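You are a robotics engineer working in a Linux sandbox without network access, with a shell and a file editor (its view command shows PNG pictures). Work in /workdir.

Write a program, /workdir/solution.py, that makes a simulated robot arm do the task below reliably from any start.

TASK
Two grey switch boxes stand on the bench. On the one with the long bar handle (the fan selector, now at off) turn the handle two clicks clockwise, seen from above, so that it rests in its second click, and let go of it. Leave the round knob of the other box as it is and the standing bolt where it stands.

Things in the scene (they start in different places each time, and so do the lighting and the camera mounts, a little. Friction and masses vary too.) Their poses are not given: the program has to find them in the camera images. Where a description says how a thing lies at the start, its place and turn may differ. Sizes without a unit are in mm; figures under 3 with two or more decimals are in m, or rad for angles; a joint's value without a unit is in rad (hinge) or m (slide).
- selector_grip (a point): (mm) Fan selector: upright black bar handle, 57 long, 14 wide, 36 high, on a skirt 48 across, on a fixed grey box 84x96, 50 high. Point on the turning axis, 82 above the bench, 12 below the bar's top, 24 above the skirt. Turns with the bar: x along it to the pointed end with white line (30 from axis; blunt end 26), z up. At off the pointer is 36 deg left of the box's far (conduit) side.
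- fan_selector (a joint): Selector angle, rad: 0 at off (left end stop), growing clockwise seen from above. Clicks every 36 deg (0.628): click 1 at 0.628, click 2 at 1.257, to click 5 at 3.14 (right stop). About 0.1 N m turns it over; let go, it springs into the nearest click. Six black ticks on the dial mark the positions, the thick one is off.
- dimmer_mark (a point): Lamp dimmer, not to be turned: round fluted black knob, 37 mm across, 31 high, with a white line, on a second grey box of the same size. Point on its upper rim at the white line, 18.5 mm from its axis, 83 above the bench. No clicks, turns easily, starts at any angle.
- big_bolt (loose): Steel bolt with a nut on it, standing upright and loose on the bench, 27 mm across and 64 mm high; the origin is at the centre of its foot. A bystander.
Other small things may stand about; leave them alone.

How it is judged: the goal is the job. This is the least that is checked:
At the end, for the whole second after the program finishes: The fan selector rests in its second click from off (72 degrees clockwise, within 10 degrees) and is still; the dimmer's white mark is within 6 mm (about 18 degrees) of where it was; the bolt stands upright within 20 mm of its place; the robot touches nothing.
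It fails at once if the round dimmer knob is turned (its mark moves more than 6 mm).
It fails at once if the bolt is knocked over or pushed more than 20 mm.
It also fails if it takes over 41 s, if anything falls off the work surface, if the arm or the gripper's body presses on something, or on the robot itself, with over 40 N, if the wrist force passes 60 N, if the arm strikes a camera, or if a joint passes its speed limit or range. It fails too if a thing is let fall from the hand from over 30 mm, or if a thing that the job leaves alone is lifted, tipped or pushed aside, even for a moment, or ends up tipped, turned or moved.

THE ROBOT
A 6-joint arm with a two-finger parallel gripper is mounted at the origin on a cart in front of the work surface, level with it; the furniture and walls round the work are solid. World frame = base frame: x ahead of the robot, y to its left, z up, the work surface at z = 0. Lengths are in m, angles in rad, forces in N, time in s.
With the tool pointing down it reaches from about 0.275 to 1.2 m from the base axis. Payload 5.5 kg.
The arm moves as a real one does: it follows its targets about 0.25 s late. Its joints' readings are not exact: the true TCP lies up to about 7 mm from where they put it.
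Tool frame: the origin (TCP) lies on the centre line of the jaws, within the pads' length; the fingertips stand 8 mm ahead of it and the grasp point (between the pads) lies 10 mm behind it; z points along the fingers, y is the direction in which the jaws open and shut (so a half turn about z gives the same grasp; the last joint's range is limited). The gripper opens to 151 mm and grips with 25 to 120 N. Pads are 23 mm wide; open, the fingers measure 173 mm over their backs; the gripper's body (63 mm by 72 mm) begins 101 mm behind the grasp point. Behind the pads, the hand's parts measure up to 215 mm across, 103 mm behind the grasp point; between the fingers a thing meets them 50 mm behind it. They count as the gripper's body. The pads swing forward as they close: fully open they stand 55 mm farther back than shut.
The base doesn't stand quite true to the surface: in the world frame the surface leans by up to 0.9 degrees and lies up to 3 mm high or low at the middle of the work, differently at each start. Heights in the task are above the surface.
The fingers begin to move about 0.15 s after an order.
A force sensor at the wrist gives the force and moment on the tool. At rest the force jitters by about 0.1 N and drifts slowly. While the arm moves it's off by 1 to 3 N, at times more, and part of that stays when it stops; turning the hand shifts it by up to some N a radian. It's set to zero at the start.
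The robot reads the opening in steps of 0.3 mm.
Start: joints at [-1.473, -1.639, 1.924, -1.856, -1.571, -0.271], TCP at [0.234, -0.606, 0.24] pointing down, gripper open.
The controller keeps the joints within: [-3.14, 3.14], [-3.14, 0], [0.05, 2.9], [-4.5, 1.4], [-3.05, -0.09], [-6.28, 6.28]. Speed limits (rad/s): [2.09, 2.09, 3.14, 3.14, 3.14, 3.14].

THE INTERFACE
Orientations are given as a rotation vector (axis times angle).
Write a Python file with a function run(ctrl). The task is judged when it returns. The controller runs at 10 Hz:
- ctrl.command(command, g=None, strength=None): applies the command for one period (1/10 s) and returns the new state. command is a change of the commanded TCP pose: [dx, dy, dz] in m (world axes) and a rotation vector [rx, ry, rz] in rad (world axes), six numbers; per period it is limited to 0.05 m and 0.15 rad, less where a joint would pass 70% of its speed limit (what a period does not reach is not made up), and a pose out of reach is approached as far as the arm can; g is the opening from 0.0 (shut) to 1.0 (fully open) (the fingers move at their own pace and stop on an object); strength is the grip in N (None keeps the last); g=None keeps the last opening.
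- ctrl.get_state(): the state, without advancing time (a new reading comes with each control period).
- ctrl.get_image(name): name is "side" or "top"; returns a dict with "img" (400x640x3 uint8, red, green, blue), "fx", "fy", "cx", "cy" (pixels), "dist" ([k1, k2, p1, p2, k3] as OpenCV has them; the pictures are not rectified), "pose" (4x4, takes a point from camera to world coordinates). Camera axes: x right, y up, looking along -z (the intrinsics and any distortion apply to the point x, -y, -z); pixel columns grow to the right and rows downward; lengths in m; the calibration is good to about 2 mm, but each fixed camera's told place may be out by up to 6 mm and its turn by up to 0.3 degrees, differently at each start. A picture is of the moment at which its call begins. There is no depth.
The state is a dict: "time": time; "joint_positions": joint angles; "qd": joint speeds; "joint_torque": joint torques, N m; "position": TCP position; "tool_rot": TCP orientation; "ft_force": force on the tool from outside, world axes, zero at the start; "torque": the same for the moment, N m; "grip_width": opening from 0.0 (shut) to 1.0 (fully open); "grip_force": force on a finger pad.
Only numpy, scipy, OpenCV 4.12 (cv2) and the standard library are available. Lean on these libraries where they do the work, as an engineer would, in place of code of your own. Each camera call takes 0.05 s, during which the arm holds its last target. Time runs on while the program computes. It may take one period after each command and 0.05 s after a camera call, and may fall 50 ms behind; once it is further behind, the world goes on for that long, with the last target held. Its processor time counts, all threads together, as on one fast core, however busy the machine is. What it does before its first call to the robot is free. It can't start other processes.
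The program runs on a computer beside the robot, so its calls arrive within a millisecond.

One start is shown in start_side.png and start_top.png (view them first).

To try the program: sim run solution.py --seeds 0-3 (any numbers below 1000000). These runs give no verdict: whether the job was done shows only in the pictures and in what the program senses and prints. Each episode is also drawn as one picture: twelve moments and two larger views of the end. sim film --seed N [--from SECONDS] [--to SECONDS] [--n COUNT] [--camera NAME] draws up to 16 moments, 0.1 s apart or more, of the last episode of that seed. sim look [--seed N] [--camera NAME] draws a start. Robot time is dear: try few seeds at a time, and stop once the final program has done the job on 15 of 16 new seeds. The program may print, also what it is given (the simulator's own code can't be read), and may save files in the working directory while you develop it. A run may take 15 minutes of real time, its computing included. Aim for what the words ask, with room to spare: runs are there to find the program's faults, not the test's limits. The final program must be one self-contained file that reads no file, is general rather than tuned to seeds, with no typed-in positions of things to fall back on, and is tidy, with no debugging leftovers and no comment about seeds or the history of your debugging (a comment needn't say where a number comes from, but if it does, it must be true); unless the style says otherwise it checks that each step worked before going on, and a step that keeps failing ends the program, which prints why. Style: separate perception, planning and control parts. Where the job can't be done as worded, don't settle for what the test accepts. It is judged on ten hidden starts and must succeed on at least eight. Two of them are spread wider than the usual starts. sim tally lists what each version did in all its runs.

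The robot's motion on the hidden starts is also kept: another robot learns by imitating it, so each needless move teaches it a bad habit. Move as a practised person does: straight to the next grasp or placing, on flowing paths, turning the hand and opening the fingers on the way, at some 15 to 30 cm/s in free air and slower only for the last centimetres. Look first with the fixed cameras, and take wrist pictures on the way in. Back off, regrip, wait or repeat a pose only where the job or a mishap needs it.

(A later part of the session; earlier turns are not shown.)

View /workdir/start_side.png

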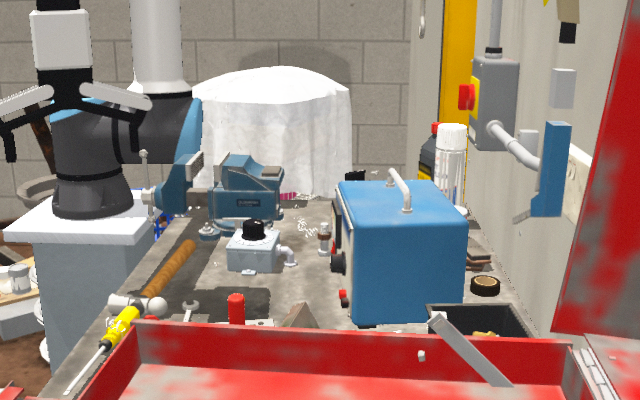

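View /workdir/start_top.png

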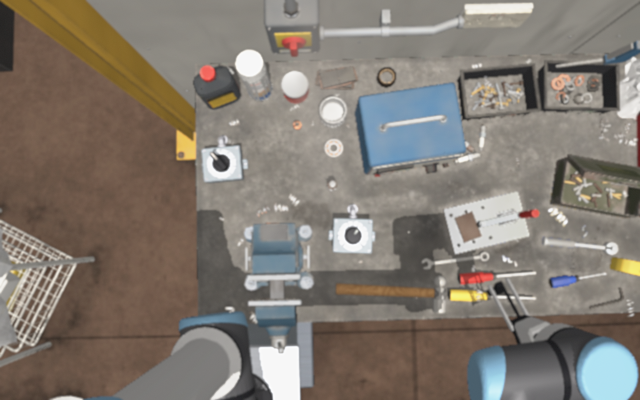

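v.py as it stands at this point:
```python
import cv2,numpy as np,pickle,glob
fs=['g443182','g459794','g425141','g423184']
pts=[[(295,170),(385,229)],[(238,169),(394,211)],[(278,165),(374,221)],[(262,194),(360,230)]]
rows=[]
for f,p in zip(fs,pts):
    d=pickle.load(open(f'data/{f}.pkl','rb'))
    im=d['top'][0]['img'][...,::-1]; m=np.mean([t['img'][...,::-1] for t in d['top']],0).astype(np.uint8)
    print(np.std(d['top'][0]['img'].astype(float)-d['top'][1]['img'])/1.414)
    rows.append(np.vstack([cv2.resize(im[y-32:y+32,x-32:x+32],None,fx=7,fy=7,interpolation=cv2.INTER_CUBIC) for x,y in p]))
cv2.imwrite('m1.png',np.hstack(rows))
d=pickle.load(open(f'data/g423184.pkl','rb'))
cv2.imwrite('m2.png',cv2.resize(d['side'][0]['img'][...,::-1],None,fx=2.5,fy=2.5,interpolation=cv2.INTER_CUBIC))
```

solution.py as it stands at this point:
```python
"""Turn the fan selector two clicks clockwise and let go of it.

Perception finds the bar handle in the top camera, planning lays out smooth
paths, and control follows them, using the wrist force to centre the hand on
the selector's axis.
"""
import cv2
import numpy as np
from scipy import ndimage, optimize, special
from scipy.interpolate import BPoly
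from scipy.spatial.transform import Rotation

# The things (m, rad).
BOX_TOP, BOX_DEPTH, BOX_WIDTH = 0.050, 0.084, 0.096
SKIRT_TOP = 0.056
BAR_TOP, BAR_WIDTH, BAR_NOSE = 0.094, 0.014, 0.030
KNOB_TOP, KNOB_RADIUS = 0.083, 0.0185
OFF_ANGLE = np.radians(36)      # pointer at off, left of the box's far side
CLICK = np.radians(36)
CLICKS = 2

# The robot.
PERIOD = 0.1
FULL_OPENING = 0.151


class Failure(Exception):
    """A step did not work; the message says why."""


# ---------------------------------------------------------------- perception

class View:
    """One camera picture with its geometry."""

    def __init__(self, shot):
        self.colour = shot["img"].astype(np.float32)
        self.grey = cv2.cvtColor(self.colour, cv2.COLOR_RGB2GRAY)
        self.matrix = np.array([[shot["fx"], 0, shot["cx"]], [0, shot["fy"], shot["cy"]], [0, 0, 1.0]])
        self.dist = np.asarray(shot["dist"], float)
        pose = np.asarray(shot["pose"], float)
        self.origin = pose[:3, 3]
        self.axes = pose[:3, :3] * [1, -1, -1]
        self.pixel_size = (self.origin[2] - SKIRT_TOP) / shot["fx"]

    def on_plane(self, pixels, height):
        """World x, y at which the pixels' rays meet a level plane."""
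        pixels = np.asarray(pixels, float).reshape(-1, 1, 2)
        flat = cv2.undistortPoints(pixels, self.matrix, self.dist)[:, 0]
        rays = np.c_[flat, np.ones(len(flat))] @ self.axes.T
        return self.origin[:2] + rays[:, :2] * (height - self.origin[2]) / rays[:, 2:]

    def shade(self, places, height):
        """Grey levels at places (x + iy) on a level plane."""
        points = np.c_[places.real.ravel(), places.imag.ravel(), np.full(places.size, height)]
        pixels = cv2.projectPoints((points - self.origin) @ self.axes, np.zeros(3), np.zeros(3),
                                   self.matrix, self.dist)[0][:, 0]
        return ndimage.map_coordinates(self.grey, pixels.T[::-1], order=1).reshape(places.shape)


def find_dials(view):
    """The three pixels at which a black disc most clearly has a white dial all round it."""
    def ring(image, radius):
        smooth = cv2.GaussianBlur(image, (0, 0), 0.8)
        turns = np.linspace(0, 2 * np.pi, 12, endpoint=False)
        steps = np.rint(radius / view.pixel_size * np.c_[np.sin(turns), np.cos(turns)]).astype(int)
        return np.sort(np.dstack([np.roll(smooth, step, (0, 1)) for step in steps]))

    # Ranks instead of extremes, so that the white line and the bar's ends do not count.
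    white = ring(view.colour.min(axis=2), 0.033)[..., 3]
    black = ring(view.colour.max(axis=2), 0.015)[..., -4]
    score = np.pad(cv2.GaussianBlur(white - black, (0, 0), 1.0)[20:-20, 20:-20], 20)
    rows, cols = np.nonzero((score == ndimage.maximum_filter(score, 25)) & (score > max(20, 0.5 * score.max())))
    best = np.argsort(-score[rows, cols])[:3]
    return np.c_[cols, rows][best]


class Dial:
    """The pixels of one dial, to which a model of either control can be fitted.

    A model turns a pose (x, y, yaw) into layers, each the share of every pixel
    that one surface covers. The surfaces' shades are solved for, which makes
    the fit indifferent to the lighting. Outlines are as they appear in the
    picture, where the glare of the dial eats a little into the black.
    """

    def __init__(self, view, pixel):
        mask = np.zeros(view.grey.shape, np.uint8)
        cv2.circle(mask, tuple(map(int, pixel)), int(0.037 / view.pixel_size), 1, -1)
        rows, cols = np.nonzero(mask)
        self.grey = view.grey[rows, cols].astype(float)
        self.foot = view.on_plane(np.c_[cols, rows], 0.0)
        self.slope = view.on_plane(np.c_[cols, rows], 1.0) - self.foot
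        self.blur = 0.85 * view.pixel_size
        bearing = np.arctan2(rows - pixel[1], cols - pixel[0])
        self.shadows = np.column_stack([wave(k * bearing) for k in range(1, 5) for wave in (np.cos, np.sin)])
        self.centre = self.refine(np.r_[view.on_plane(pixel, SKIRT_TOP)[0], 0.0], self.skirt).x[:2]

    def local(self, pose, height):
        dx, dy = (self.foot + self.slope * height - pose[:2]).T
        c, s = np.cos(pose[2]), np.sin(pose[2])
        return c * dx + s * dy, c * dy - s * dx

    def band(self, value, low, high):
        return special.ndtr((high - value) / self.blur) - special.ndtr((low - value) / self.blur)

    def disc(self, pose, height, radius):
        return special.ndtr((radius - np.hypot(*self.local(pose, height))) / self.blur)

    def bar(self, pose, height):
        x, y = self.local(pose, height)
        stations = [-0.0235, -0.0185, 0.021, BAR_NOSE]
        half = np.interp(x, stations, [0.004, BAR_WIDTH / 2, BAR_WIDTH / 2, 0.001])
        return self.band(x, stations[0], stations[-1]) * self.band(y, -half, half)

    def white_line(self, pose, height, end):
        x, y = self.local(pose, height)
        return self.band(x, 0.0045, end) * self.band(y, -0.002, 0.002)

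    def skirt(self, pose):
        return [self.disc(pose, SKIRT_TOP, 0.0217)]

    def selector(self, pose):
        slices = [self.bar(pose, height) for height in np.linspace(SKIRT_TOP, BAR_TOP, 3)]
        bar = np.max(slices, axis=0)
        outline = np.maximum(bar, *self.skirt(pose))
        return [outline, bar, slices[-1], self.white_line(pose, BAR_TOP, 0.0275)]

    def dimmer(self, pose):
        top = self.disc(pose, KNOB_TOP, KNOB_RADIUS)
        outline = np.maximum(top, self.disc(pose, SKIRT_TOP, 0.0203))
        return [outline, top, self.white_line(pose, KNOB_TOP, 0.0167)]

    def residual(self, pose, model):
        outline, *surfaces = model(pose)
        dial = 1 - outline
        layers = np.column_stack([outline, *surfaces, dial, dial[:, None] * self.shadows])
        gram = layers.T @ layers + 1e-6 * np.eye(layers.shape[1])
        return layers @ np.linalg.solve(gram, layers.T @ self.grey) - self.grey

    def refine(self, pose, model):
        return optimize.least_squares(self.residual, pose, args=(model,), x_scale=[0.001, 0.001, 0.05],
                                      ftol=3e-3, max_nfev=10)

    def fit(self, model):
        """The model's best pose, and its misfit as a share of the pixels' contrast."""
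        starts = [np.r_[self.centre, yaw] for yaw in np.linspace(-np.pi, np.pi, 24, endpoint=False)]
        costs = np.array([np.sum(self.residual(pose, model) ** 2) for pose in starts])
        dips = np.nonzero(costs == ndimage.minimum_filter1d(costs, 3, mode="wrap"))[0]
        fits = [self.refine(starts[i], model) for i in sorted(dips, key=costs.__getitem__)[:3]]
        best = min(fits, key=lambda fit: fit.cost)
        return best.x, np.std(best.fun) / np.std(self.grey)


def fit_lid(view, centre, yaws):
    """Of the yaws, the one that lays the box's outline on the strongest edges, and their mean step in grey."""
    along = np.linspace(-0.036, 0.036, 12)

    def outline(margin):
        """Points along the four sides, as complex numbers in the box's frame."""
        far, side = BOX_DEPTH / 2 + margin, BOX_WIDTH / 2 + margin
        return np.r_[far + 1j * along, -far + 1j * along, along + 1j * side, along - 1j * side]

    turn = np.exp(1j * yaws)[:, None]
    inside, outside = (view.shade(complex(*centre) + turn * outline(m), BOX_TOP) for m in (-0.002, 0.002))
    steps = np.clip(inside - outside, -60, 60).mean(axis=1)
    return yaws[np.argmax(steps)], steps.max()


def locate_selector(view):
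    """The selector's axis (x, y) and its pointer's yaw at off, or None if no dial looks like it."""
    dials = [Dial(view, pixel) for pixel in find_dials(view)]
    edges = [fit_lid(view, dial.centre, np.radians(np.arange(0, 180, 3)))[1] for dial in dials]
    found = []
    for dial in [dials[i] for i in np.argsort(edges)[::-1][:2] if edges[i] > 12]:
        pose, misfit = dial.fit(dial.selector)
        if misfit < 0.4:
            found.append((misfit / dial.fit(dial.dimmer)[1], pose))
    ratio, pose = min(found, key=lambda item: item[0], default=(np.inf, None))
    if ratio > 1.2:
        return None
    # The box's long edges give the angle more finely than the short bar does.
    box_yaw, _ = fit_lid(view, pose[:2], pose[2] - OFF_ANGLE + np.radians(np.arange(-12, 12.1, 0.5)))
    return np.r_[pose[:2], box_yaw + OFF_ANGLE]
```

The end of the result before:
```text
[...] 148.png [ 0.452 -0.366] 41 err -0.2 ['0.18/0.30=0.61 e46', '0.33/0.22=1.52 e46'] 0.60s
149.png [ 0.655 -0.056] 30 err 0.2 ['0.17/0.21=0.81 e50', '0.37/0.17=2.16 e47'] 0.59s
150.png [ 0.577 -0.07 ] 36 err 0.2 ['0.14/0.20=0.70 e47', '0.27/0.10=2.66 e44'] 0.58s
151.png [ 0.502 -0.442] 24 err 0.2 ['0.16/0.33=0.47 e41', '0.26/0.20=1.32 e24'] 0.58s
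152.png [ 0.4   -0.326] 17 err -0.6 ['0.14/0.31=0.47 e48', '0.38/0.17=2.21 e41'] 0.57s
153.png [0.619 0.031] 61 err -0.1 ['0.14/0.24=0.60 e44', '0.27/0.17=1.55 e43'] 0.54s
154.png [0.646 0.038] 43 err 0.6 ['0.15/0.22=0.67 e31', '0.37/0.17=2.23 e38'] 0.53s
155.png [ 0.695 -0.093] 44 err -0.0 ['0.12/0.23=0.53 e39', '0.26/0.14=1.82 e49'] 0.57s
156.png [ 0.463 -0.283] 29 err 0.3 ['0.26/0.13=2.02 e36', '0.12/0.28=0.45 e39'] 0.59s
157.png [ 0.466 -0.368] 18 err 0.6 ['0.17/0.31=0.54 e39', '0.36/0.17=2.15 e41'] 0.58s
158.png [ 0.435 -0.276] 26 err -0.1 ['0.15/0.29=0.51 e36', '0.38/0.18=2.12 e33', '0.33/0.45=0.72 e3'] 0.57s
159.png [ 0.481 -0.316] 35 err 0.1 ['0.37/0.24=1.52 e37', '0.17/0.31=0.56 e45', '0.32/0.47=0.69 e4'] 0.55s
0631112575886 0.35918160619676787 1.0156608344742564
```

```bash
cd /workdir; cat > tri.py <<'E'
import pickle,numpy as np
from solution import *
d=pickle.load(open('data/g423184.pkl','rb')); T=View(d['top'][0]); S=View(d['side'][0])
for n,ps,pt in [('vise jaw',(590,350),(290,281)),('welder far corner',(868,432),(368,163)),('welder handle',(1000,402),(385,132)),('can',(1143,295),(255,63)),('vise anvil',(700,400),(277,235))]:
    hs=np.linspace(0,.3,301); e=[np.linalg.norm(T.on_plane(pt,h)-S.on_plane(np.array(ps)/2.5,h)) for h in hs]; h=hs[np.argmin(e)]; print(n,h,T.on_plane(pt,h).round(3),min(e))
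E
python3 tri.py
cp solution.py percpart.py
cat > ctl.py <<'E'


# ------------------------------------------------------------------ planning

def wrap(angle, period=2 * np.pi):
    return (angle + period / 2) % period - period / 2


def ease(share):
    """A smooth step from 0 to 1."""
    share = np.clip(share, 0, 1)
    return share * share * (3 - 2 * share)


def pace(points, end_speed=CRUISE):
    """Resample a dense path to one point a period: smooth start and stop, slow over the last centimetres."""
    arc = np.r_[0, np.cumsum(np.linalg.norm(np.diff(points, axis=0), axis=1))]
    left = arc[-1] - arc
    speed = np.min([np.full_like(arc, CRUISE),
                    np.sqrt(2 * ACCELERATION * np.minimum(arc, left)),
                    np.sqrt(end_speed ** 2 + ACCELERATION * np.maximum(left - SLOW_LENGTH, 0))], axis=0)
    times = np.r_[0, np.cumsum(2 * np.diff(arc) / (speed[:-1] + speed[1:]))]
    ticks = np.linspace(0, times[-1], int(np.ceil(times[-1] / PERIOD)) + 1)[1:]
    return make_interp_spline(times, points, k=1)(ticks)


def plan_reach(start, start_yaw, selector):
    """Poses (x, y, z, yaw) that carry the hand over the clutter and curve down astride the bar."""
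    grasp = np.r_[selector[:2], GRASP_HEIGHT]
    entry, corner = np.r_[selector[:2], ENTRY_HEIGHT], np.r_[selector[:2], start[2]]
    curve = BPoly(np.array([start, corner, corner, entry])[:, None], [0, 1])(np.linspace(0, 1, 200))
    points = pace(np.vstack([curve, np.linspace(entry, grasp, 50)[1:]]), end_speed=SLOW)
    arrival = np.argmax(points[:, 2] < ENTRY_HEIGHT + 0.04)
    yaws = start_yaw + wrap(selector[2] - start_yaw, np.pi) * ease(np.arange(1, len(points) + 1) / arrival)
    return np.c_[points, yaws]


def plan_turn(start_yaw, end_yaw):
    steps = int(np.ceil(1.5 * abs(end_yaw - start_yaw) / TURN_RATE / PERIOD))
    return start_yaw + (end_yaw - start_yaw) * ease(np.arange(1, steps + 1) / steps)
E
python3 - <<'E'
s=open('percpart.py').read()
s=s.replace("import BPoly","import BPoly, make_interp_spline").replace("FULL_OPENING = 0.151\n","""FULL_OPENING = 0.151
CRUISE, SLOW, SLOW_LENGTH, ACCELERATION = 0.28, 0.06, 0.025, 0.6
GRASP_HEIGHT, ENTRY_HEIGHT = 0.081, 0.125
TURN_RATE = 0.7
""")
open('base.py','w').write(s+open('ctl.py').read())
E
cat base.py > exp.py; cat >> exp.py <<'E'
def run(ctrl):
    s=ctrl.get_state(); sel=locate_selector(View(ctrl.get_image('top'))); print(sel, ctrl.get_state()['time'])
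    def yaw(s):
        R=Rotation.from_rotvec(s['tool_rot']).as_matrix(); return np.arctan2(R[1,0],R[0,0])
    tgt=np.r_[s['position'],yaw(s)]
    st={'s':s}
    def go(p,g,tag,pr=True):
        d=p-tgt; tgt[:]=p
        s=ctrl.command(np.r_[d[:3],0,0,d[3]],g=g/FULL_OPENING,strength=25); st['s']=s
        y=yaw(s); R=Rotation.from_euler('z',y).as_matrix()
        if pr: print(tag,'%.1f'%s['time'],((tgt[:3]-np.r_[sel[:2],0])*1e3).round(1),((s['position']-np.r_[sel[:2],0])*1e3).round(1),'%.1f %.1f'%(np.degrees(tgt[3]),np.degrees(y)),'F',(s['ft_force']@R).round(1),'T',(s['torque']@R).round(3),'w %.1f %.1f'%(s['grip_width']*151,s['grip_force']))
        return s
    np.set_printoptions(suppress=True)
    P=plan_reach(s['position'],yaw(s),sel)
    for i,p in enumerate(P): go(p,.052,'r',i%3==0 or i>len(P)-8)
    for i in range(5): s=go(tgt.copy(),.052,'h')
    f0=s['ft_force']
    def comply(s):
        f=(s['ft_force']-f0)*[1,1,0]; n=np.linalg.norm(f); return np.r_[f/max(n,1e-6)*min(max(n-1.5,0)*4e-5,.002),0]
    for i in range(28): s=go(tgt+comply(s),max(0,.052-.003*i),'c')
    for y in plan_turn(tgt[3],tgt[3]-2*CLICK):
        p=tgt+comply(s); p[3]=y; s=go(p,0,'t')
    for i in range(6): s=go(tgt+comply(s),0,'h')
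    for i in range(7): s=go(tgt.copy(),.04,'o')
    for i in range(8): s=go(tgt+[0,0,.01,0],.04,'u',False)
E
sim run exp.py --seeds 0-1
```

```text
vise jaw 0.163 [[ 0.335 -0.151]] 0.02454920415118413
welder far corner 0.16 [[ 0.603 -0.333]] 0.01098168280649978
welder handle 0.198 [[ 0.667 -0.369]] 0.014320986273669822
can 0.219 [[ 0.824 -0.079]] 0.002501903244839879
vise anvil 0.116 [[ 0.44  -0.118]] 0.009441907524966943
seed 0: ran (13.06 s, 0.11 s of it while the program computed)
  peaks (forces smoothed over 0.04 s; joint_speed as a share of its limit): {'wrist_N': 13.43, 'joint_speed': 0.24}
  printed:
    [ 0.62178617 -0.14536836 -0.04108482] 0.1583
    r 0.3 [-384.2 -457.   240. ] [-387.3 -460.8  240. ] -68.6 -68.9 F [-0.  -0.3 -0.1] T [-0.052 -0.033 -0.006] w 150.9 0.0
    r 0.6 [-357.3 -425.   240. ] [-378.5 -450.5  240. ] -64.3 -67.5 F [-0.7 -1.3 -1. ] T [-0.171 -0.064 -0.001] w 119.0 0.0
    r 0.9 [-305.  -362.8  239.9] [-343.5 -409.9  240.1] -56.1 -62.4 F [ 2.2 -0.8 -0.5] T [-0.09  -0.053 -0.007] w 64.5 0.0
    r 1.2 [-251.7 -299.4  239.7] [-292.5 -350.1  240.1] -45.5 -53.8 F [-0.1  0.4 -0.1] T [-0.015  0.001 -0.001] w 52.0 0.0
    r 1.5 [-198.3 -235.9  239.1] [-239.3 -287.1  239.7] -33.6 -42.9 F [ 0.1 -0.5 -1.1] T [-0.009 -0.001 -0.002] w 52.0 0.0
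    r 1.8 [-144.9 -172.4  237.5] [-186.  -223.8  238.8] -22.0 -31.2 F [-1.3  0.3 -1.6] T [-0.001  0.019  0.009] w 52.0 0.0
    r 2.1 [ -91.6 -109.   233.6] [-132.8 -160.6  236.7] -12.0 -20.0 F [-0.3 -0.2  0.1] T [-0.02   0.015  0.009] w 52.0 0.0
    r 2.4 [-38.8 -46.1 222.3] [-79.7 -97.4 231.5] -5.0 -10.7 F [-1.5 -0.1 -0.5] T [-0.004  0.014  0.006] w 52.0 0.0
    r 2.7 [ -2.4  -2.9 177.6] [-29.2 -37.5 213. ] -2.4 -4.6 F [0.  0.6 0.6] T [ 0.142 -0.087  0.005] w 52.0 0.0
    r 3.0 [ -0.  -0. 127.] [ -4.2  -6.5 165.2] -2.4 -2.6 F [-0.6  0.4  0.6] T [ 0.098 -0.063  0.004] w 52.0 0.0
    r 3.1 [  0.    0.  115.9] [ -1.8  -3.3 148.9] -2.4 -2.5 F [0.3 0.4 0.5] T [ 0.06  -0.057  0.003] w 52.0 0.0
    r 3.2 [  0.    0.  107.7] [ -0.7  -1.6 134.6] -2.4 -2.4 F [-1.  -0.3 -1.2] T [ 0.02  -0.012  0.008] w 52.0 0.0
    r 3.3 [  0.    0.  101.7] [ -0.2  -0.8 122.8] -2.4 -2.4 F [ 0.   0.1 -0.2] T [0.037 0.006 0.003] w 52.0 0.0
    r 3.4 [-0.   0.  95.8] [ -0.1  -0.4 113.4] -2.4 -2.4 F [-0.9 -1.1 -0.8] T [-0.001  0.014  0.013] w 52.0 0.0
    r 3.5 [-0.   0.  89.8] [  0.   -0.2 105.6] -2.4 -2.4 F [-0.9  0.2  0.2] T [0.029 0.012 0.02 ] w 52.0 0.0
    r 3.6 [-0.   0.  83.9] [ 0.1 -0.1 98.8] -2.4 -2.4 F [-0.4 -0.9 -0.7] T [-0.002  0.018  0.004] w 52.0 0.0
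    r 3.7 [ 0.  0. 81.] [ 0.1 -0.1 92.6] -2.4 -2.4 F [-1.1 -0.5 -1. ] T [-0.004  0.006  0.007] w 52.0 0.0
    h 3.8 [ 0.  0. 81.] [-0.  -0.  87.5] -2.4 -2.4 F [-0.5 -0.1 -0.4] T [0.008 0.016 0.003] w 52.0 0.0
    h 3.9 [ 0.  0. 81.] [-0.1  0.  84.2] -2.4 -2.4 F [-0.6 -0.4 -0.3] T [-0.005  0.008  0.01 ] w 52.0 0.0
    h 4.0 [ 0.  0. 81.] [-0.   0.  82.6] -2.4 -2.4 F [-0.9  0.  -0.2] T [0.008 0.02  0.008] w 52.0 0.0
    h 4.1 [ 0.  0. 81.] [-0.  -0.  81.7] -2.4 -2.4 F [-0.8  0.1  0.1] T [0.016 0.017 0.007] w 52.0 0.0
    h 4.2 [ 0.  0. 81.] [-0.  -0.  81.4] -2.4 -2.4 F [-0.8 -0.3 -0.1] T [0.018 0.014 0.009] w 52.0 0.0
    c 4.3 [ 0.  0. 81.] [ 0.  -0.  81.2] -2.4 -2.4 F [-0.6 -0.   0. ] T [ 0.018 -0.002  0.012] w 52.0 0.0
    c 4.4 [ 0.  0. 81.] [ 0.  -0.  81.1] -2.4 -2.4 F [-0.7  0.2 -0.2] T [ 0.011  0.014 -0.001] w 52.0 0.0
    c 4.5 [ 0.  0. 81.] [ 0.  -0.  81.1] -2.4 -2.4 F [-0.7  0.1 -0.2] T [0.016 0.013 0.007] w 49.2 0.0
    c 4.6 [ 0.  0. 81.] [ 0. -0. 81.] -2.4 -2.4 F [-0.6  0.2 -0.2] T [0.014 0.008 0.004] w 46.1 0.0
    c 4.7 [ 0.  0. 81.] [ 0. -0. 81.] -2.4 -2.4 F [-0.8  0.  -0.1] T [0.007 0.013 0.01 ] w 43.0 0.0
    c 4.8 [ 0.  0. 81.] [ 0. -0. 81.] -2.4 -2.4 F [-0.8  0.  -0.3] T [0.012 0.017 0.009] w 40.2 0.0
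    c 4.9 [ 0.  0. 81.] [ 0. -0. 81.] -2.4 -2.4 F [-0.8  0.  -0.2] T [0.014 0.013 0.004] w 37.2 0.0
    c 5.0 [ 0.  0. 81.] [ 0. -0. 81.] -2.4 -2.4 F [-0.8  0.1 -0.2] T [0.012 0.01  0.008] w 34.1 0.0
    c 5.1 [ 0.  0. 81.] [ 0. -0. 81.] -2.4 -2.4 F [-0.8  0.1 -0.3] T [0.012 0.009 0.003] w 31.0 0.0
    c 5.2 [ 0.  0. 81.] [ 0. -0. 81.] -2.4 -2.4 F [-0.9 -0.  -0.2] T [0.009 0.01  0.003] w 28.2 0.0
    c 5.3 [ 0.  0. 81.] [ 0. -0. 81.] -2.4 -2.4 F [-0.8 -0.  -0.1] T [0.008 0.014 0.009] w 25.1 0.0
    c 5.4 [ 0.  0. 81.] [ 0. -0. 81.] -2.4 -2.4 F [-0.8  0.1 -0. ] T [0.01  0.016 0.01 ] w 22.1 0.0
    c 5.5 [ 0.  0. 81.] [ 0. -0. 81.] -2.4 -2.4 F [-0.8 -0.1 -0.2] T [0.006 0.013 0.004] w 19.3 0.0
    c 5.6 [ 0.  0. 81.] [ 0.1 -0.5 81.2] -2.4 -2.4 F [-2.2 -7.4 -1. ] T [-2.77   0.579  0.029] w 16.2 3.7
    c 5.7 [-0.1 -0.2 81. ] [ 0.1 -1.3 81.4] -2.4 -2.4 F [ -3.4 -12.9   1.5] T [-4.676  1.054  0.065] w 13.4 13.4
    c 5.8 [-0.2 -0.7 81. ] [ 0.  -1.5 81.5] -2.4 -2.4 F [ -4.2 -12.    2.9] T [-4.294  1.411  0.067] w 13.1 24.8
    c 5.9 [-0.3 -1.1 81. ] [ 0.  -1.5 81.5] -2.4 -2.4 F [ -3.8 -10.1   3.3] T [-3.671  1.2    0.047] w 13.1 24.9
    c 6.0 [-0.4 -1.4 81. ] [-0.  -1.6 81.5] -2.4 -2.4 F [-3.1 -7.7  3.8] T [-2.728  0.973  0.046] w 13.1 25.0
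    c 6.1 [-0.5 -1.6 81. ] [-0.  -1.7 81.5] -2.4 -2.4 F [-2.4 -5.2  4.4] T [-1.747  0.702  0.031] w 13.1 25.1
    c 6.2 [-0.6 -1.8 81. ] [-0.1 -1.8 81.5] -2.4 -2.4 F [-1.8 -2.9  4.6] T [-0.885  0.44   0.017] w 13.1 25.2
    c 6.3 [-0.6 -1.8 81. ] [-0.1 -1.9 81.5] -2.4 -2.4 F [-1.2 -1.4  4.8] T [-0.262  0.212  0.006] w 13.1 25.2
    c 6.4 [-0.6 -1.8 81. ] [-0.1 -1.9 81.5] -2.4 -2.4 F [-0.7 -0.3  4.9] T [0.152 0.067 0.006] w 13.1 25.3
    c 6.5 [-0.6 -1.8 81. ] [-0.1 -1.9 81.5] -2.4 -2.4 F [-0.5  0.3  5. ] T [ 0.374 -0.014 -0.006] w 13.1 25.3
    c 6.6 [-0.6 -1.8 81. ] [-0.1 -1.9 81.5] -2.4 -2.4 F [-0.4  0.5  5. ] T [ 0.488 -0.065  0.002] w 13.1 25.3
    c 6.7 [-0.6 -1.8 81. ] [-0.1 -1.9 81.5] -2.4 -2.4 F [-0.3  0.8  5.2] T [ 0.538 -0.088 -0.012] w 13.1 25.3
    c 6.8 [-0.6 -1.8 81. ] [-0.1 -2.  81.5] -2.4 -2.4 F [-0.3  0.8  5.2] T [ 0.565 -0.088 -0.006] w 13.1 25.3
    c 6.9 [-0.6 -1.8 81. ] [-0.1 -2.  81.5] -2.4 -2.4 F [-0.5  0.8  5.1] T [ 0.57  -0.099 -0.007] w 13.1 25.3
    c 7.0 [-0.6 -1.8 81. ] [-0.1 -2.  81.5] -2.4 -2.4 F [-0.3  0.9  5. ] T [ 0.583 -0.104 -0.009] w 13.1 25.3
    t 7.1 [-0.6 -1.8 81. ] [-0.1 -2.  81.5] -2.6 -2.4 F [-0.3  0.9  5.1] T [ 0.581 -0.108  0.022] w 13.1 25.3
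    t 7.2 [-0.6 -1.8 81. ] [-0.1 -2.  81.5] -3.5 -2.5 F [-0.3  1.1  5.5] T [ 0.559 -0.107  0.044] w 13.1 25.3
    t 7.3 [-0.6 -1.8 81. ] [-0.1 -1.9 81.5] -4.8 -2.9 F [-0.3  1.   4.8] T [ 0.507 -0.133  0.104] w 13.1 25.3
    t 7.4 [-0.6 -1.8 81. ] [-0.1 -2.  81.5] -6.6 -3.6 F [-0.   0.2  5. ] T [ 0.414 -0.143  0.181] w 13.1 25.2
    t 7.5 [-0.6 -1.8 81. ] [-0.1 -2.  81.5] -8.8 -4.8 F [-0.2  0.2  4.6] T [ 0.281 -0.185  0.261] w 13.1 25.2
    t 7.6 [-0.6 -1.8 81. ] [-0.1 -2.  81.5] -11.4 -6.4 F [0.3 0.  4.3] T [ 0.131 -0.237  0.359] w 13.1 25.3
    t 7.7 [-0.6 -1.8 81. ] [-0.1 -2.1 81.5] -14.4 -8.4 F [-0.  -1.   4.1] T [-0.077 -0.273  0.445] w 13.1 25.6
    t 7.8 [-0.6 -1.8 81. ] [-0.1 -2.1 81.5] -17.6 -10.8 F [-0.  -1.1  4.3] T [-0.314 -0.289  0.53 ] w 13.1 26.1
    t 7.9 [-0.6 -1.8 81. ] [-0.1 -2.2 81.5] -21.0 -13.6 F [ 0.8 -2.   4.7] T [-0.566 -0.322  0.58 ] w 13.1 26.8
    t 8.0 [-0.6 -1.8 81. ] [-0.1 -2.3 81.5] -24.7 -16.6 F [ 0.1 -2.9  3.6] T [-0.845 -0.356  0.642] w 13.1 27.3
    t 8.1 [-0.6 -1.9 81. ] [-0.2 -2.3 81.5] -28.5 -20.0 F [ 0.6 -3.1  3.3] T [-1.099 -0.419  0.668] w 13.1 27.6
    t 8.2 [-0.6 -1.9 81. ] [-0.2 -2.4 81.5] -32.4 -23.5 F [ 0.2 -4.6  3.7] T [-1.34  -0.454  0.658] w 13.1 27.5
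    t 8.3 [-0.6 -2.  81. ] [-0.2 -2.5 81.5] -36.4 -27.2 F [ 1.5 -5.   3.7] T [-1.563 -0.474  0.647] w 13.1 27.5
    t 8.4 [-0.6 -2.2 81. ] [-0.2 -2.6 81.5] -40.4 -31.0 F [ 1.4 -6.6  4.2] T [-1.71  -0.494  0.646] w 13.1 27.5
    t 8.5 [-0.6 -2.4 81. ] [-0.3 -2.7 81.5] -44.3 -34.9 F [ 0.4 -5.7  4.8] T [-1.793 -0.429  0.67 ] w 13.1 27.7
    t 8.6 [-0.7 -2.5 81. ] [-0.3 -2.8 81.5] -48.2 -38.8 F [ 0.7 -5.8  5.1] T [-1.803 -0.301  0.706] w 13.1 28.3
    t 8.7 [-0.7 -2.6 81. ] [-0.4 -2.9 81.5] -52.0 -42.8 F [ 1.2 -6.5  5. ] T [-1.81  -0.191  0.765] w 13.1 29.0
    t 8.8 [-0.8 -2.8 81. ] [-0.4 -3.  81.5] -55.7 -46.7 F [ 0.8 -4.1  6.2] T [-1.792 -0.117  0.79 ] w 13.1 29.6
    t 8.9 [-0.9 -2.9 81. ] [-0.5 -3.1 81.5] -59.1 -50.5 F [-0.3 -5.7  5.9] T [-1.77  -0.031  0.778] w 13.1 29.6
    t 9.0 [-1.  -2.9 81. ] [-0.6 -3.2 81.5] -62.3 -54.1 F [ 0.5 -6.4  6.9] T [-1.806  0.014  0.75 ] w 13.1 29.3
    t 9.1 [-1.1 -3.1 81. ] [-0.7 -3.3 81.5] -65.3 -57.6 F [ 0.  -6.4  7.1] T [-1.776  0.001  0.684] w 13.1 28.3
    t 9.2 [-1.2 -3.2 81. ] [-0.8 -3.4 81.4] -67.9 -60.8 F [ 0.2 -4.5  7.1] T [-1.638 -0.042  0.602] w 13.1 27.2
    t 9.3 [-1.3 -3.2 81. ] [-0.9 -3.5 81.4] -70.1 -63.8 F [ 0.4 -4.4  7.1] T [-1.439 -0.058  0.496] w 13.1 26.3
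    t 9.4 [-1.4 -3.3 81. ] [-0.9 -3.5 81.4] -71.9 -66.5 F [ 0.1 -3.2  6.5] T [-1.245 -0.069  0.418] w 13.1 25.9
    t 9.5 [-1.4 -3.3 81. ] [-1.  -3.5 81.4] -73.2 -68.8 F [ 0.7 -3.9  6.6] T [-1.158 -0.091  0.355] w 13.1 25.6
    t 9.6 [-1.5 -3.3 81. ] [-1.1 -3.6 81.4] -74.1 -70.7 F [ 0.7 -3.2  6.1] T [-1.073 -0.073  0.285] w 13.1 25.5
    t 9.7 [-1.5 -3.3 81. ] [-1.1 -3.6 81.5] -74.4 -72.2 F [ 1.2 -3.2  6.6] T [-0.99  -0.043  0.225] w 13.1 25.5
    h 9.8 [-1.5 -3.4 81. ] [-1.2 -3.6 81.4] -74.4 -73.2 F [ 0.8 -2.8  6.2] T [-0.873 -0.012  0.147] w 13.1 25.5
    h 9.9 [-1.5 -3.4 81. ] [-1.2 -3.7 81.5] -74.4 -73.8 F [ 0.6 -2.9  6.3] T [-0.75   0.019  0.091] w 13.1 25.4
    h 10.0 [-1.6 -3.4 81. ] [-1.2 -3.7 81.5] -74.4 -74.1 F [ 0.6 -2.5  6.2] T [-0.641  0.052  0.055] w 13.1 25.4
    h 10.1 [-1.6 -3.4 81. ] [-1.2 -3.6 81.4] -74.4 -74.2 F [ 0.3 -2.   6.1] T [-0.544  0.067  0.031] w 13.1 25.4
    h 10.2 [-1.6 -3.4 81. ] [-1.2 -3.7 81.4] -74.4 -74.3 F [ 0.3 -1.9  6. ] T [-0.469  0.099  0.025] w 13.1 25.4
    h 10.3 [-1.6 -3.4 81. ] [-1.2 -3.7 81.4] -74.4 -74.3 F [ 0.3 -2.   5.9] T [-0.441  0.094  0.021] w 13.1 25.4
    o 10.4 [-1.6 -3.4 81. ] [-1.2 -3.7 81.5] -74.4 -74.3 F [ 0.5 -1.8  6. ] T [-0.413  0.104  0.017] w 13.1 25.4
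    o 10.5 [-1.6 -3.4 81. ] [-1.5 -3.5 81.2] -74.4 -74.4 F [-0.2 -0.1 -0.2] T [-0.002  0.03  -0.002] w 19.3 0.0
    o 10.6 [-1.6 -3.4 81. ] [-1.5 -3.4 81.1] -74.4 -74.4 F [-0.2 -0.1  0.2] T [0.01  0.016 0.002] w 35.5 0.0
    o 10.7 [-1.6 -3.4 81. ] [-1.6 -3.4 81. ] -74.4 -74.4 F [0.1 0.1 0. ] T [ 0.025 -0.001  0.   ] w 39.9 0.0
    o 10.8 [-1.6 -3.4 81. ] [-1.6 -3.4 81. ] -74.4 -74.4 F [ 0.  -0.1  0. ] T [0.018 0.013 0.003] w 39.9 0.0
    o 10.9 [-1.6 -3.4 81. ] [-1.6 -3.4 81. ] -74.4 -74.4 F [-0.  -0.   0.1] T [ 0.014  0.008 -0.006] w 39.9 0.0
    o 11.0 [-1.6 -3.4 81. ] [-1.6 -3.4 81. ] -74.4 -74.4 F [-0. -0. -0.] T [ 0.02   0.008 -0.004] w 39.9 0.0
seed 1: ran (12.06 s, 0.11 s of it while the program computed)
  peaks (forces smoothed over 0.04 s; joint_speed as a share of its limit): {'wrist_N': 44.17, 'joint_speed': 0.39}
  printed:
    [ 0.48517518 -0.4065429   1.10844705] 0.1583
    r 0.3 [-247.9 -197.4  240. ] [-250.7 -199.7  240. ] -69.5 -68.9 F [-0.1 -0.2 -0.2] T [-0.042 -0.01  -0.002] w 150.9 0.0
    r 0.6 [-213.8 -170.2  240. ] [-240.2 -191.4  240. ] -77.2 -71.4 F [-0.2  0.2  0.9] T [-0.156 -0.059 -0.003] w 119.0 0.0
    r 0.9 [-149.7 -119.2  239.5] [-197.1 -158.   239.9] -90.3 -80.3 F [-0.2 -1.5 -1.4] T [-0.068 -0.049 -0.006] w 64.5 0.0
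    r 1.2 [-84.4 -67.2 236.8] [-134.9 -109.2  239. ] -104.1 -93.3 F [ 1.1 -1.6 -2. ] T [-0.005 -0.005 -0.003] w 52.0 0.0
    r 1.5 [-21.1 -16.8 219.6] [-70.3 -58.  233.8] -114.2 -106.2 F [-2.1  0.2 -0.9] T [ 0.009  0.021 -0.007] w 52.0 0.0
    r 1.8 [ -0.3  -0.3 159. ] [-17.3 -15.7 202.9] -116.5 -114.2 F [-0.4 -0.6  0.6] T [ 0.096  0.2   -0.005] w 52.0 0.0
    r 2.1 [  0.    0.  116.3] [ -1.9  -2.4 150. ] -116.5 -116.2 F [-0.  -1.1 -0.4] T [ 0.026  0.059 -0.002] w 52.0 0.0
    r 2.2 [  0.    0.  107.9] [ -0.8  -1.3 135.4] -116.5 -116.4 F [-1.3  0.  -1.2] T [ 0.014  0.038 -0.009] w 52.0 0.0
    r 2.3 [  0.    0.  101.8] [ -0.3  -0.7 123.3] -116.5 -116.4 F [-1.7  0.6 -0.4] T [ 0.024  0.014 -0.009] w 52.0 0.0
    r 2.4 [ 0.   0.  95.9] [ -0.1  -0.4 113.7] -116.5 -116.5 F [-0.4 -0.3  0. ] T [0.   0.01 0.  ] w 52.0 0.0
    r 2.5 [ 0.   0.  89.9] [ -0.1  -0.2 105.8] -116.5 -116.5 F [-0.  -0.3 -0.3] T [ 0.001  0.013 -0.008] w 52.0 0.0
    r 2.6 [ 0.  0. 84.] [ 0.  -0.1 99. ] -116.5 -116.5 F [-0.8 -0.5 -0.7] T [ 0.008  0.005 -0.003] w 52.0 0.0
    r 2.7 [ 0.  0. 81.] [ 0.  -0.1 92.6] -116.5 -116.5 F [-0.2 -0.1  0.7] T [0.006 0.004 0.004] w 52.0 0.0
    h 2.8 [ 0.  0. 81.] [-0.   0.  87.5] -116.5 -116.5 F [ 0.2 -0.5  0.5] T [-0.001  0.008 -0.006] w 52.0 0.0
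    h 2.9 [ 0.  0. 81.] [-0.   0.  84.3] -116.5 -116.5 F [-0.4 -0.2 -0.6] T [ 0.007  0.    -0.008] w 52.0 0.0
    h 3.0 [ 0.  0. 81.] [-0.   0.1 82.5] -116.5 -116.5 F [ 0.4 -0.9 -0. ] T [ 0.004  0.005 -0.008] w 52.0 0.0
    h 3.1 [ 0.  0. 81.] [-0.   0.  81.8] -116.5 -116.5 F [ 0.1 -0.3  0.1] T [ 0.008  0.007 -0.015] w 52.0 0.0
    h 3.2 [ 0.  0. 81.] [-0.   0.  81.3] -116.5 -116.5 F [-0.1 -0.3  0.1] T [ 0.011  0.006 -0.006] w 52.0 0.0
    c 3.3 [ 0.  0. 81.] [-0.  -0.  81.2] -116.5 -116.5 F [-0.3 -0.3  0.2] T [ 0.011  0.007 -0.004] w 52.0 0.0
    c 3.4 [ 0.  0. 81.] [-0.   0.  81.1] -116.5 -116.5 F [-0.1 -0.6  0.1] T [ 0.008  0.001 -0.01 ] w 52.0 0.0
    c 3.5 [ 0.  0. 81.] [ 0.  0. 81.] -116.5 -116.5 F [-0.  -0.4  0.3] T [-0.002  0.005 -0.008] w 49.2 0.0
    c 3.6 [ 0.  0. 81.] [-0. -0. 81.] -116.5 -116.5 F [-0.1 -0.4  0.2] T [ 0.007  0.013 -0.003] w 46.1 0.0
    c 3.7 [ 0.  0. 81.] [ 0. -0. 81.] -116.5 -116.5 F [-0.1 -0.5  0. ] T [ 0.005  0.009 -0.009] w 43.0 0.0
    c 3.8 [ 0.  0. 81.] [-0. -0. 81.] -116.5 -116.5 F [-0.1 -0.4  0. ] T [-0.006  0.003 -0.009] w 40.2 0.0
    c 3.9 [ 0.  0. 81.] [ 0.  0. 81.] -116.5 -116.5 F [-0.3 -0.4  0.1] T [ 0.003  0.    -0.01 ] w 37.2 0.0
    c 4.0 [ 0.  0. 81.] [ 0.1 -0.  81.1] -116.5 -116.5 F [-0.5  2.2  0.2] T [ 1.056  0.124 -0.025] w 34.1 1.2
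    c 4.1 [ 0. -0. 81.] [ 0.8 -0.5 81.5] -116.5 -116.5 F [-1.5 12.3 -7. ] T [ 4.702  0.352 -0.085] w 31.3 6.3
    c 4.2 [ 0.5 -0.2 81. ] [ 1.6 -0.9 81.9] -116.5 -116.5 F [ -1.6  22.  -11.2] T [ 8.331  0.486 -0.11 ] w 28.5 11.1
    c 4.3 [ 1.2 -0.5 81. ] [ 2.4 -1.3 82.2] -116.5 -116.5 F [ -1.5  30.3 -14.8] T [11.385  0.577 -0.123] w 25.4 15.1
    c 4.4 [ 2.3 -1.  81. ] [ 3.3 -1.8 82.4] -116.5 -116.5 F [ -2.   36.1 -16.9] T [13.654  0.679 -0.134] w 22.6 18.1
    c 4.5 [ 3.6 -1.5 81. ] [ 4.4 -2.3 82.7] -116.5 -116.5 F [ -1.9  39.7 -17.8] T [15.048  0.779 -0.124] w 19.6 19.8
    c 4.6 [ 5.  -2.1 81. ] [ 5.6 -2.9 82.9] -116.5 -116.5 F [ -2.4  41.6 -17. ] T [15.686  0.866 -0.121] w 16.8 20.6
    c 4.7 [ 6.5 -2.8 81. ] [ 6.8 -3.5 83. ] -116.5 -116.5 F [ -2.3  41.9 -15.7] T [15.748  0.926 -0.118] w 13.7 20.7
    c 4.8 [ 8.  -3.4 81. ] [ 7.7 -3.9 82.9] -116.5 -116.5 F [-3.5 27.8 -0.8] T [10.427  1.323 -0.158] w 12.6 27.9
    c 4.9 [ 9.  -3.8 81. ] [ 8.2 -4.2 82.8] -116.5 -116.5 F [-4.4 13.3 10.9] T [ 4.869  1.538 -0.166] w 12.6 29.7
    c 5.0 [ 9.5 -3.9 81. ] [ 8.7 -4.4 82.7] -116.5 -116.5 F [-4.   0.6 21. ] T [-0.014  1.64  -0.179] w 12.6 31.3
    c 5.1 [ 9.5 -3.8 81. ] [ 9.1 -4.5 82.6] -116.5 -116.5 F [-4.2 -8.5 28.4] T [-3.53   1.569 -0.188] w 12.6 32.3
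    c 5.2 [ 9.3 -3.6 81. ] [ 9.3 -4.6 82.6] -116.5 -116.5 F [ -3.7 -13.3  32.3] T [-5.514  1.358 -0.2  ] w 12.6 32.8
    c 5.3 [ 9.  -3.2 81. ] [ 9.4 -4.6 82.6] -116.5 -116.5 F [ -3.1 -15.1  33.2] T [-6.134  1.039 -0.188] w 12.6 33.0
    c 5.4 [ 8.6 -2.9 81. ] [ 9.3 -4.5 82.6] -116.5 -116.5 F [ -1.8 -13.3  31. ] T [-5.446  0.553 -0.164] w 12.6 32.8
    c 5.5 [ 8.2 -2.6 81. ] [ 9.2 -4.4 82.6] -116.5 -116.5 F [-0.3 -9.6 27. ] T [-3.987 -0.008 -0.17 ] w 12.6 32.2
    c 5.6 [ 7.9 -2.5 81. ] [ 9.1 -4.4 82.7] -116.5 -116.5 F [ 1.3 -5.1 22.5] T [-2.238 -0.658 -0.15 ] w 12.6 31.6
    c 5.7 [ 7.8 -2.5 81. ] [ 9.  -4.3 82.7] -116.5 -116.5 F [ 2.4 -1.5 18.5] T [-0.647 -1.014 -0.145] w 12.6 31.0
    c 5.8 [ 7.7 -2.5 81. ] [ 8.9 -4.2 82.7] -116.5 -116.5 F [ 2.8  1.4 15.7] T [ 0.5   -1.145 -0.136] w 12.6 30.6
    c 5.9 [ 7.7 -2.6 81. ] [ 8.9 -4.2 82.7] -116.5 -116.5 F [ 2.9  3.2 14.3] T [ 1.155 -1.152 -0.142] w 12.6 30.4
    c 6.0 [ 7.8 -2.7 81. ] [ 8.8 -4.2 82.7] -116.5 -116.5 F [ 2.5  3.7 14.1] T [ 1.406 -1.041 -0.142] w 12.6 30.4
    t 6.1 [ 7.8 -2.8 81. ] [ 8.9 -4.3 82.7] -116.8 -116.5 F [ 2.2  3.6 14.4] T [ 1.333 -0.853 -0.125] w 12.6 30.4
    t 6.2 [ 7.9 -2.9 81. ] [ 8.8 -4.3 82.7] -117.6 -116.6 F [ 1.4  3.  15.2] T [ 1.057 -0.624 -0.038] w 12.6 30.5
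    t 6.3 [ 7.9 -3.  81. ] [ 8.9 -4.3 82.7] -119.0 -117.0 F [ 0.8  2.  16.1] T [ 0.859 -0.427  0.099] w 12.6 30.7
    t 6.4 [ 8. -3. 81.] [ 8.9 -4.4 82.7] -120.8 -117.7 F [ 0.6  2.  15.5] T [ 0.911 -0.277  0.184] w 12.6 30.7
    t 6.5 [ 8. -3. 81.] [ 9.  -4.4 82.7] -123.0 -118.9 F [ 0.4  3.3 14.7] T [ 1.263 -0.197  0.281] w 12.6 30.6
    t 6.6 [ 8.1 -3.1 81. ] [ 9.1 -4.5 82.7] -125.6 -120.5 F [-0.3  4.9 13.6] T [ 1.882 -0.136  0.386] w 12.6 30.4
    t 6.7 [ 8.2 -3.1 81. ] [ 9.3 -4.6 82.7] -128.5 -122.6 F [ 0.3  7.  11.7] T [ 2.652 -0.06   0.487] w 12.6 30.2
    t 6.8 [ 8.4 -3.3 81. ] [ 9.5 -4.7 82.7] -131.7 -125.0 F [-0.2  9.2 10.4] T [3.43  0.084 0.583] w 12.6 30.2
    t 6.9 [ 8.7 -3.5 81. ] [ 9.7 -4.8 82.7] -135.2 -127.7 F [-2.  10.2  8.2] T [4.097 0.361 0.646] w 12.6 30.4
    t 7.0 [ 9.  -3.6 81. ] [10.  -5.  82.7] -138.8 -130.8 F [-1.6 10.8  7.6] T [4.63  0.553 0.687] w 12.6 30.6
    t 7.1 [ 9.3 -3.8 81. ] [10.2 -5.2 82.7] -142.6 -134.1 F [-1.8 13.4  5.5] T [5.085 0.679 0.732] w 12.6 30.7
    t 7.2 [ 9.7 -4.1 81. ] [10.5 -5.4 82.7] -146.5 -137.6 F [-2.5 12.5  4.9] T [5.444 0.784 0.721] w 12.6 30.6
    t 7.3 [10.1 -4.4 81. ] [10.8 -5.7 82.8] -150.5 -141.3 F [-1.8 14.6  3.9] T [5.664 0.874 0.722] w 12.6 30.5
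    t 7.4 [10.5 -4.8 81. ] [11.2 -6.1 82.8] -154.5 -145.1 F [-1.2 14.1  4.3] T [5.788 0.908 0.718] w 12.6 30.4
    t 7.5 [10.8 -5.2 81. ] [11.5 -6.4 82.8] -158.5 -149.0 F [-2.5 14.6  4.5] T [5.751 0.932 0.741] w 12.6 30.5
    t 7.6 [11.1 -5.6 81. ] [11.7 -6.8 82.8] -162.4 -153.0 F [-1.8 14.1  3.9] T [5.586 0.91  0.78 ] w 12.6 30.9
    t 7.7 [11.4 -6.  81. ] [12.  -7.2 82.8] -166.2 -156.9 F [-1.3 14.   5.1] T [5.365 0.82  0.82 ] w 12.6 31.5
    t 7.8 [11.7 -6.5 81. ] [12.3 -7.7 82.8] -169.8 -160.8 F [-1.6 14.   7.1] T [5.128 0.689 0.852] w 12.6 31.9
    t 7.9 [11.9 -6.9 81. ] [12.5 -8.1 82.8] -173.3 -164.6 F [-0.9 11.7  6. ] T [4.92  0.556 0.85 ] w 12.6 32.1
    t 8.0 [12.1 -7.3 81. ] [12.6 -8.6 82.7] -176.5 -168.2 F [-1.7 11.4  7.6] T [4.74  0.374 0.815] w 12.6 31.8
    t 8.1 [12.2 -7.7 81. ] [12.7 -9.  82.7] -179.4 -171.7 F [ 0.4 10.2  7.5] T [4.746 0.153 0.744] w 12.6 31.1
    t 8.2 [12.2 -8.1 81. ] [12.9 -9.4 82.8] -182.0 -175.0 F [-0.6 11.6  7.9] T [ 4.731 -0.034  0.653] w 12.6 30.4
    t 8.3 [12.3 -8.5 81. ] [12.9 -9.8 82.7] -184.2 -178.0 F [ 1.  11.3  8.4] T [ 4.641 -0.112  0.571] w 12.6 30.0
    t 8.4 [12.3 -8.9 81. ] [ 12.9 -10.2  82.7] -186.0 179.4 F [ 1.3 10.9  9.4] T [ 4.374 -0.207  0.499] w 12.6 29.9
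    t 8.5 [12.2 -9.3 81. ] [ 12.9 -10.6  82.7] -187.4 177.0 F [ 1.   9.4 10.3] T [ 3.957 -0.283  0.419] w 12.6 30.0
    t 8.6 [12.2 -9.6 81. ] [ 12.9 -10.9  82.7] -188.2 175.1 F [ 1.6  7.9 12. ] T [ 3.411 -0.355  0.348] w 12.6 30.2
    t 8.7 [12.1 -9.9 81. ] [ 12.9 -11.1  82.7] -188.5 173.6 F [ 2.   6.4 13.3] T [ 2.791 -0.431  0.267] w 12.6 30.4
    h 8.8 [ 12.1 -10.1  81. ] [ 12.9 -11.3  82.7] -188.5 172.7 F [ 1.3  4.7 14.8] T [ 2.126 -0.475  0.187] w 12.6 30.6
    h 8.9 [ 12.  -10.2  81. ] [ 12.9 -11.5  82.7] -188.5 172.1 F [ 1.8  3.4 16.4] T [ 1.456 -0.498  0.107] w 12.6 30.8
    h 9.0 [ 12.  -10.3  81. ] [ 12.9 -11.5  82.7] -188.5 171.8 F [ 2.   1.7 17.2] T [ 0.903 -0.494  0.069] w 12.6 31.0
    h 9.1 [ 11.9 -10.3  81. ] [ 12.8 -11.6  82.7] -188.5 171.6 F [ 1.5  0.7 17.7] T [ 0.486 -0.457  0.03 ] w 12.6 31.1
    h 9.2 [ 11.9 -10.3  81. ] [ 12.8 -11.6  82.7] -188.5 171.6 F [ 1.4  0.1 18.3] T [ 0.216 -0.41   0.025] w 12.6 31.1
    h 9.3 [ 11.9 -10.3  81. ] [ 12.8 -11.7  82.7] -188.5 171.5 F [ 1.3 -0.4 18.6] T [ 0.076 -0.354  0.013] w 12.6 31.1
    o 9.4 [ 11.9 -10.3  81. ] [ 12.8 -11.7  82.7] -188.5 171.5 F [ 1.3 -0.5 18.5] T [ 0.    -0.327  0.011] w 12.6 31.2
    o 9.5 [ 11.9 -10.3  81. ] [ 12.4 -11.1  82. ] -188.5 171.5 F [ 0.9 -1.1 -0.7] T [-0.079 -0.049 -0.002] w 19.0 0.0
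    o 9.6 [ 11.9 -10.3  81. ] [ 11.9 -10.3  81.1] -188.5 171.5 F [ 0.3 -0.6  0.4] T [-0.017 -0.008 -0.007] w 34.9 0.0
    o 9.7 [ 11.9 -10.3  81. ] [ 11.9 -10.3  81. ] -188.5 171.5 F [ 0.5 -0.3  0.4] T [-0.01 -0.   -0.01] w 39.9 0.0
    o 9.8 [ 11.9 -10.3  81. ] [ 11.9 -10.3  81. ] -188.5 171.5 F [ 0.4 -0.4  0.3] T [-0.01   0.005 -0.002] w 39.9 0.0
    o 9.9 [ 11.9 -10.3  81. ] [ 11.9 -10.3  81. ] -188.5 171.5 F [ 0.4 -0.5  0.3] T [-0.009 -0.005 -0.01 ] w 39.9 0.0
    o 10.0 [ 11.9 -10.3  81. ] [ 11.9 -10.3  81. ] -188.5 171.5 F [ 0.4 -0.4  0.4] T [-0.006  0.006 -0.006] w 39.9 0.0
seed 0 drawn, picture: /workdir/pics/film_6_0.png
seed 1 drawn, picture: /workdir/pics/film_6_1.png
2 run
```

View /workdir/pics/film_6_1.png

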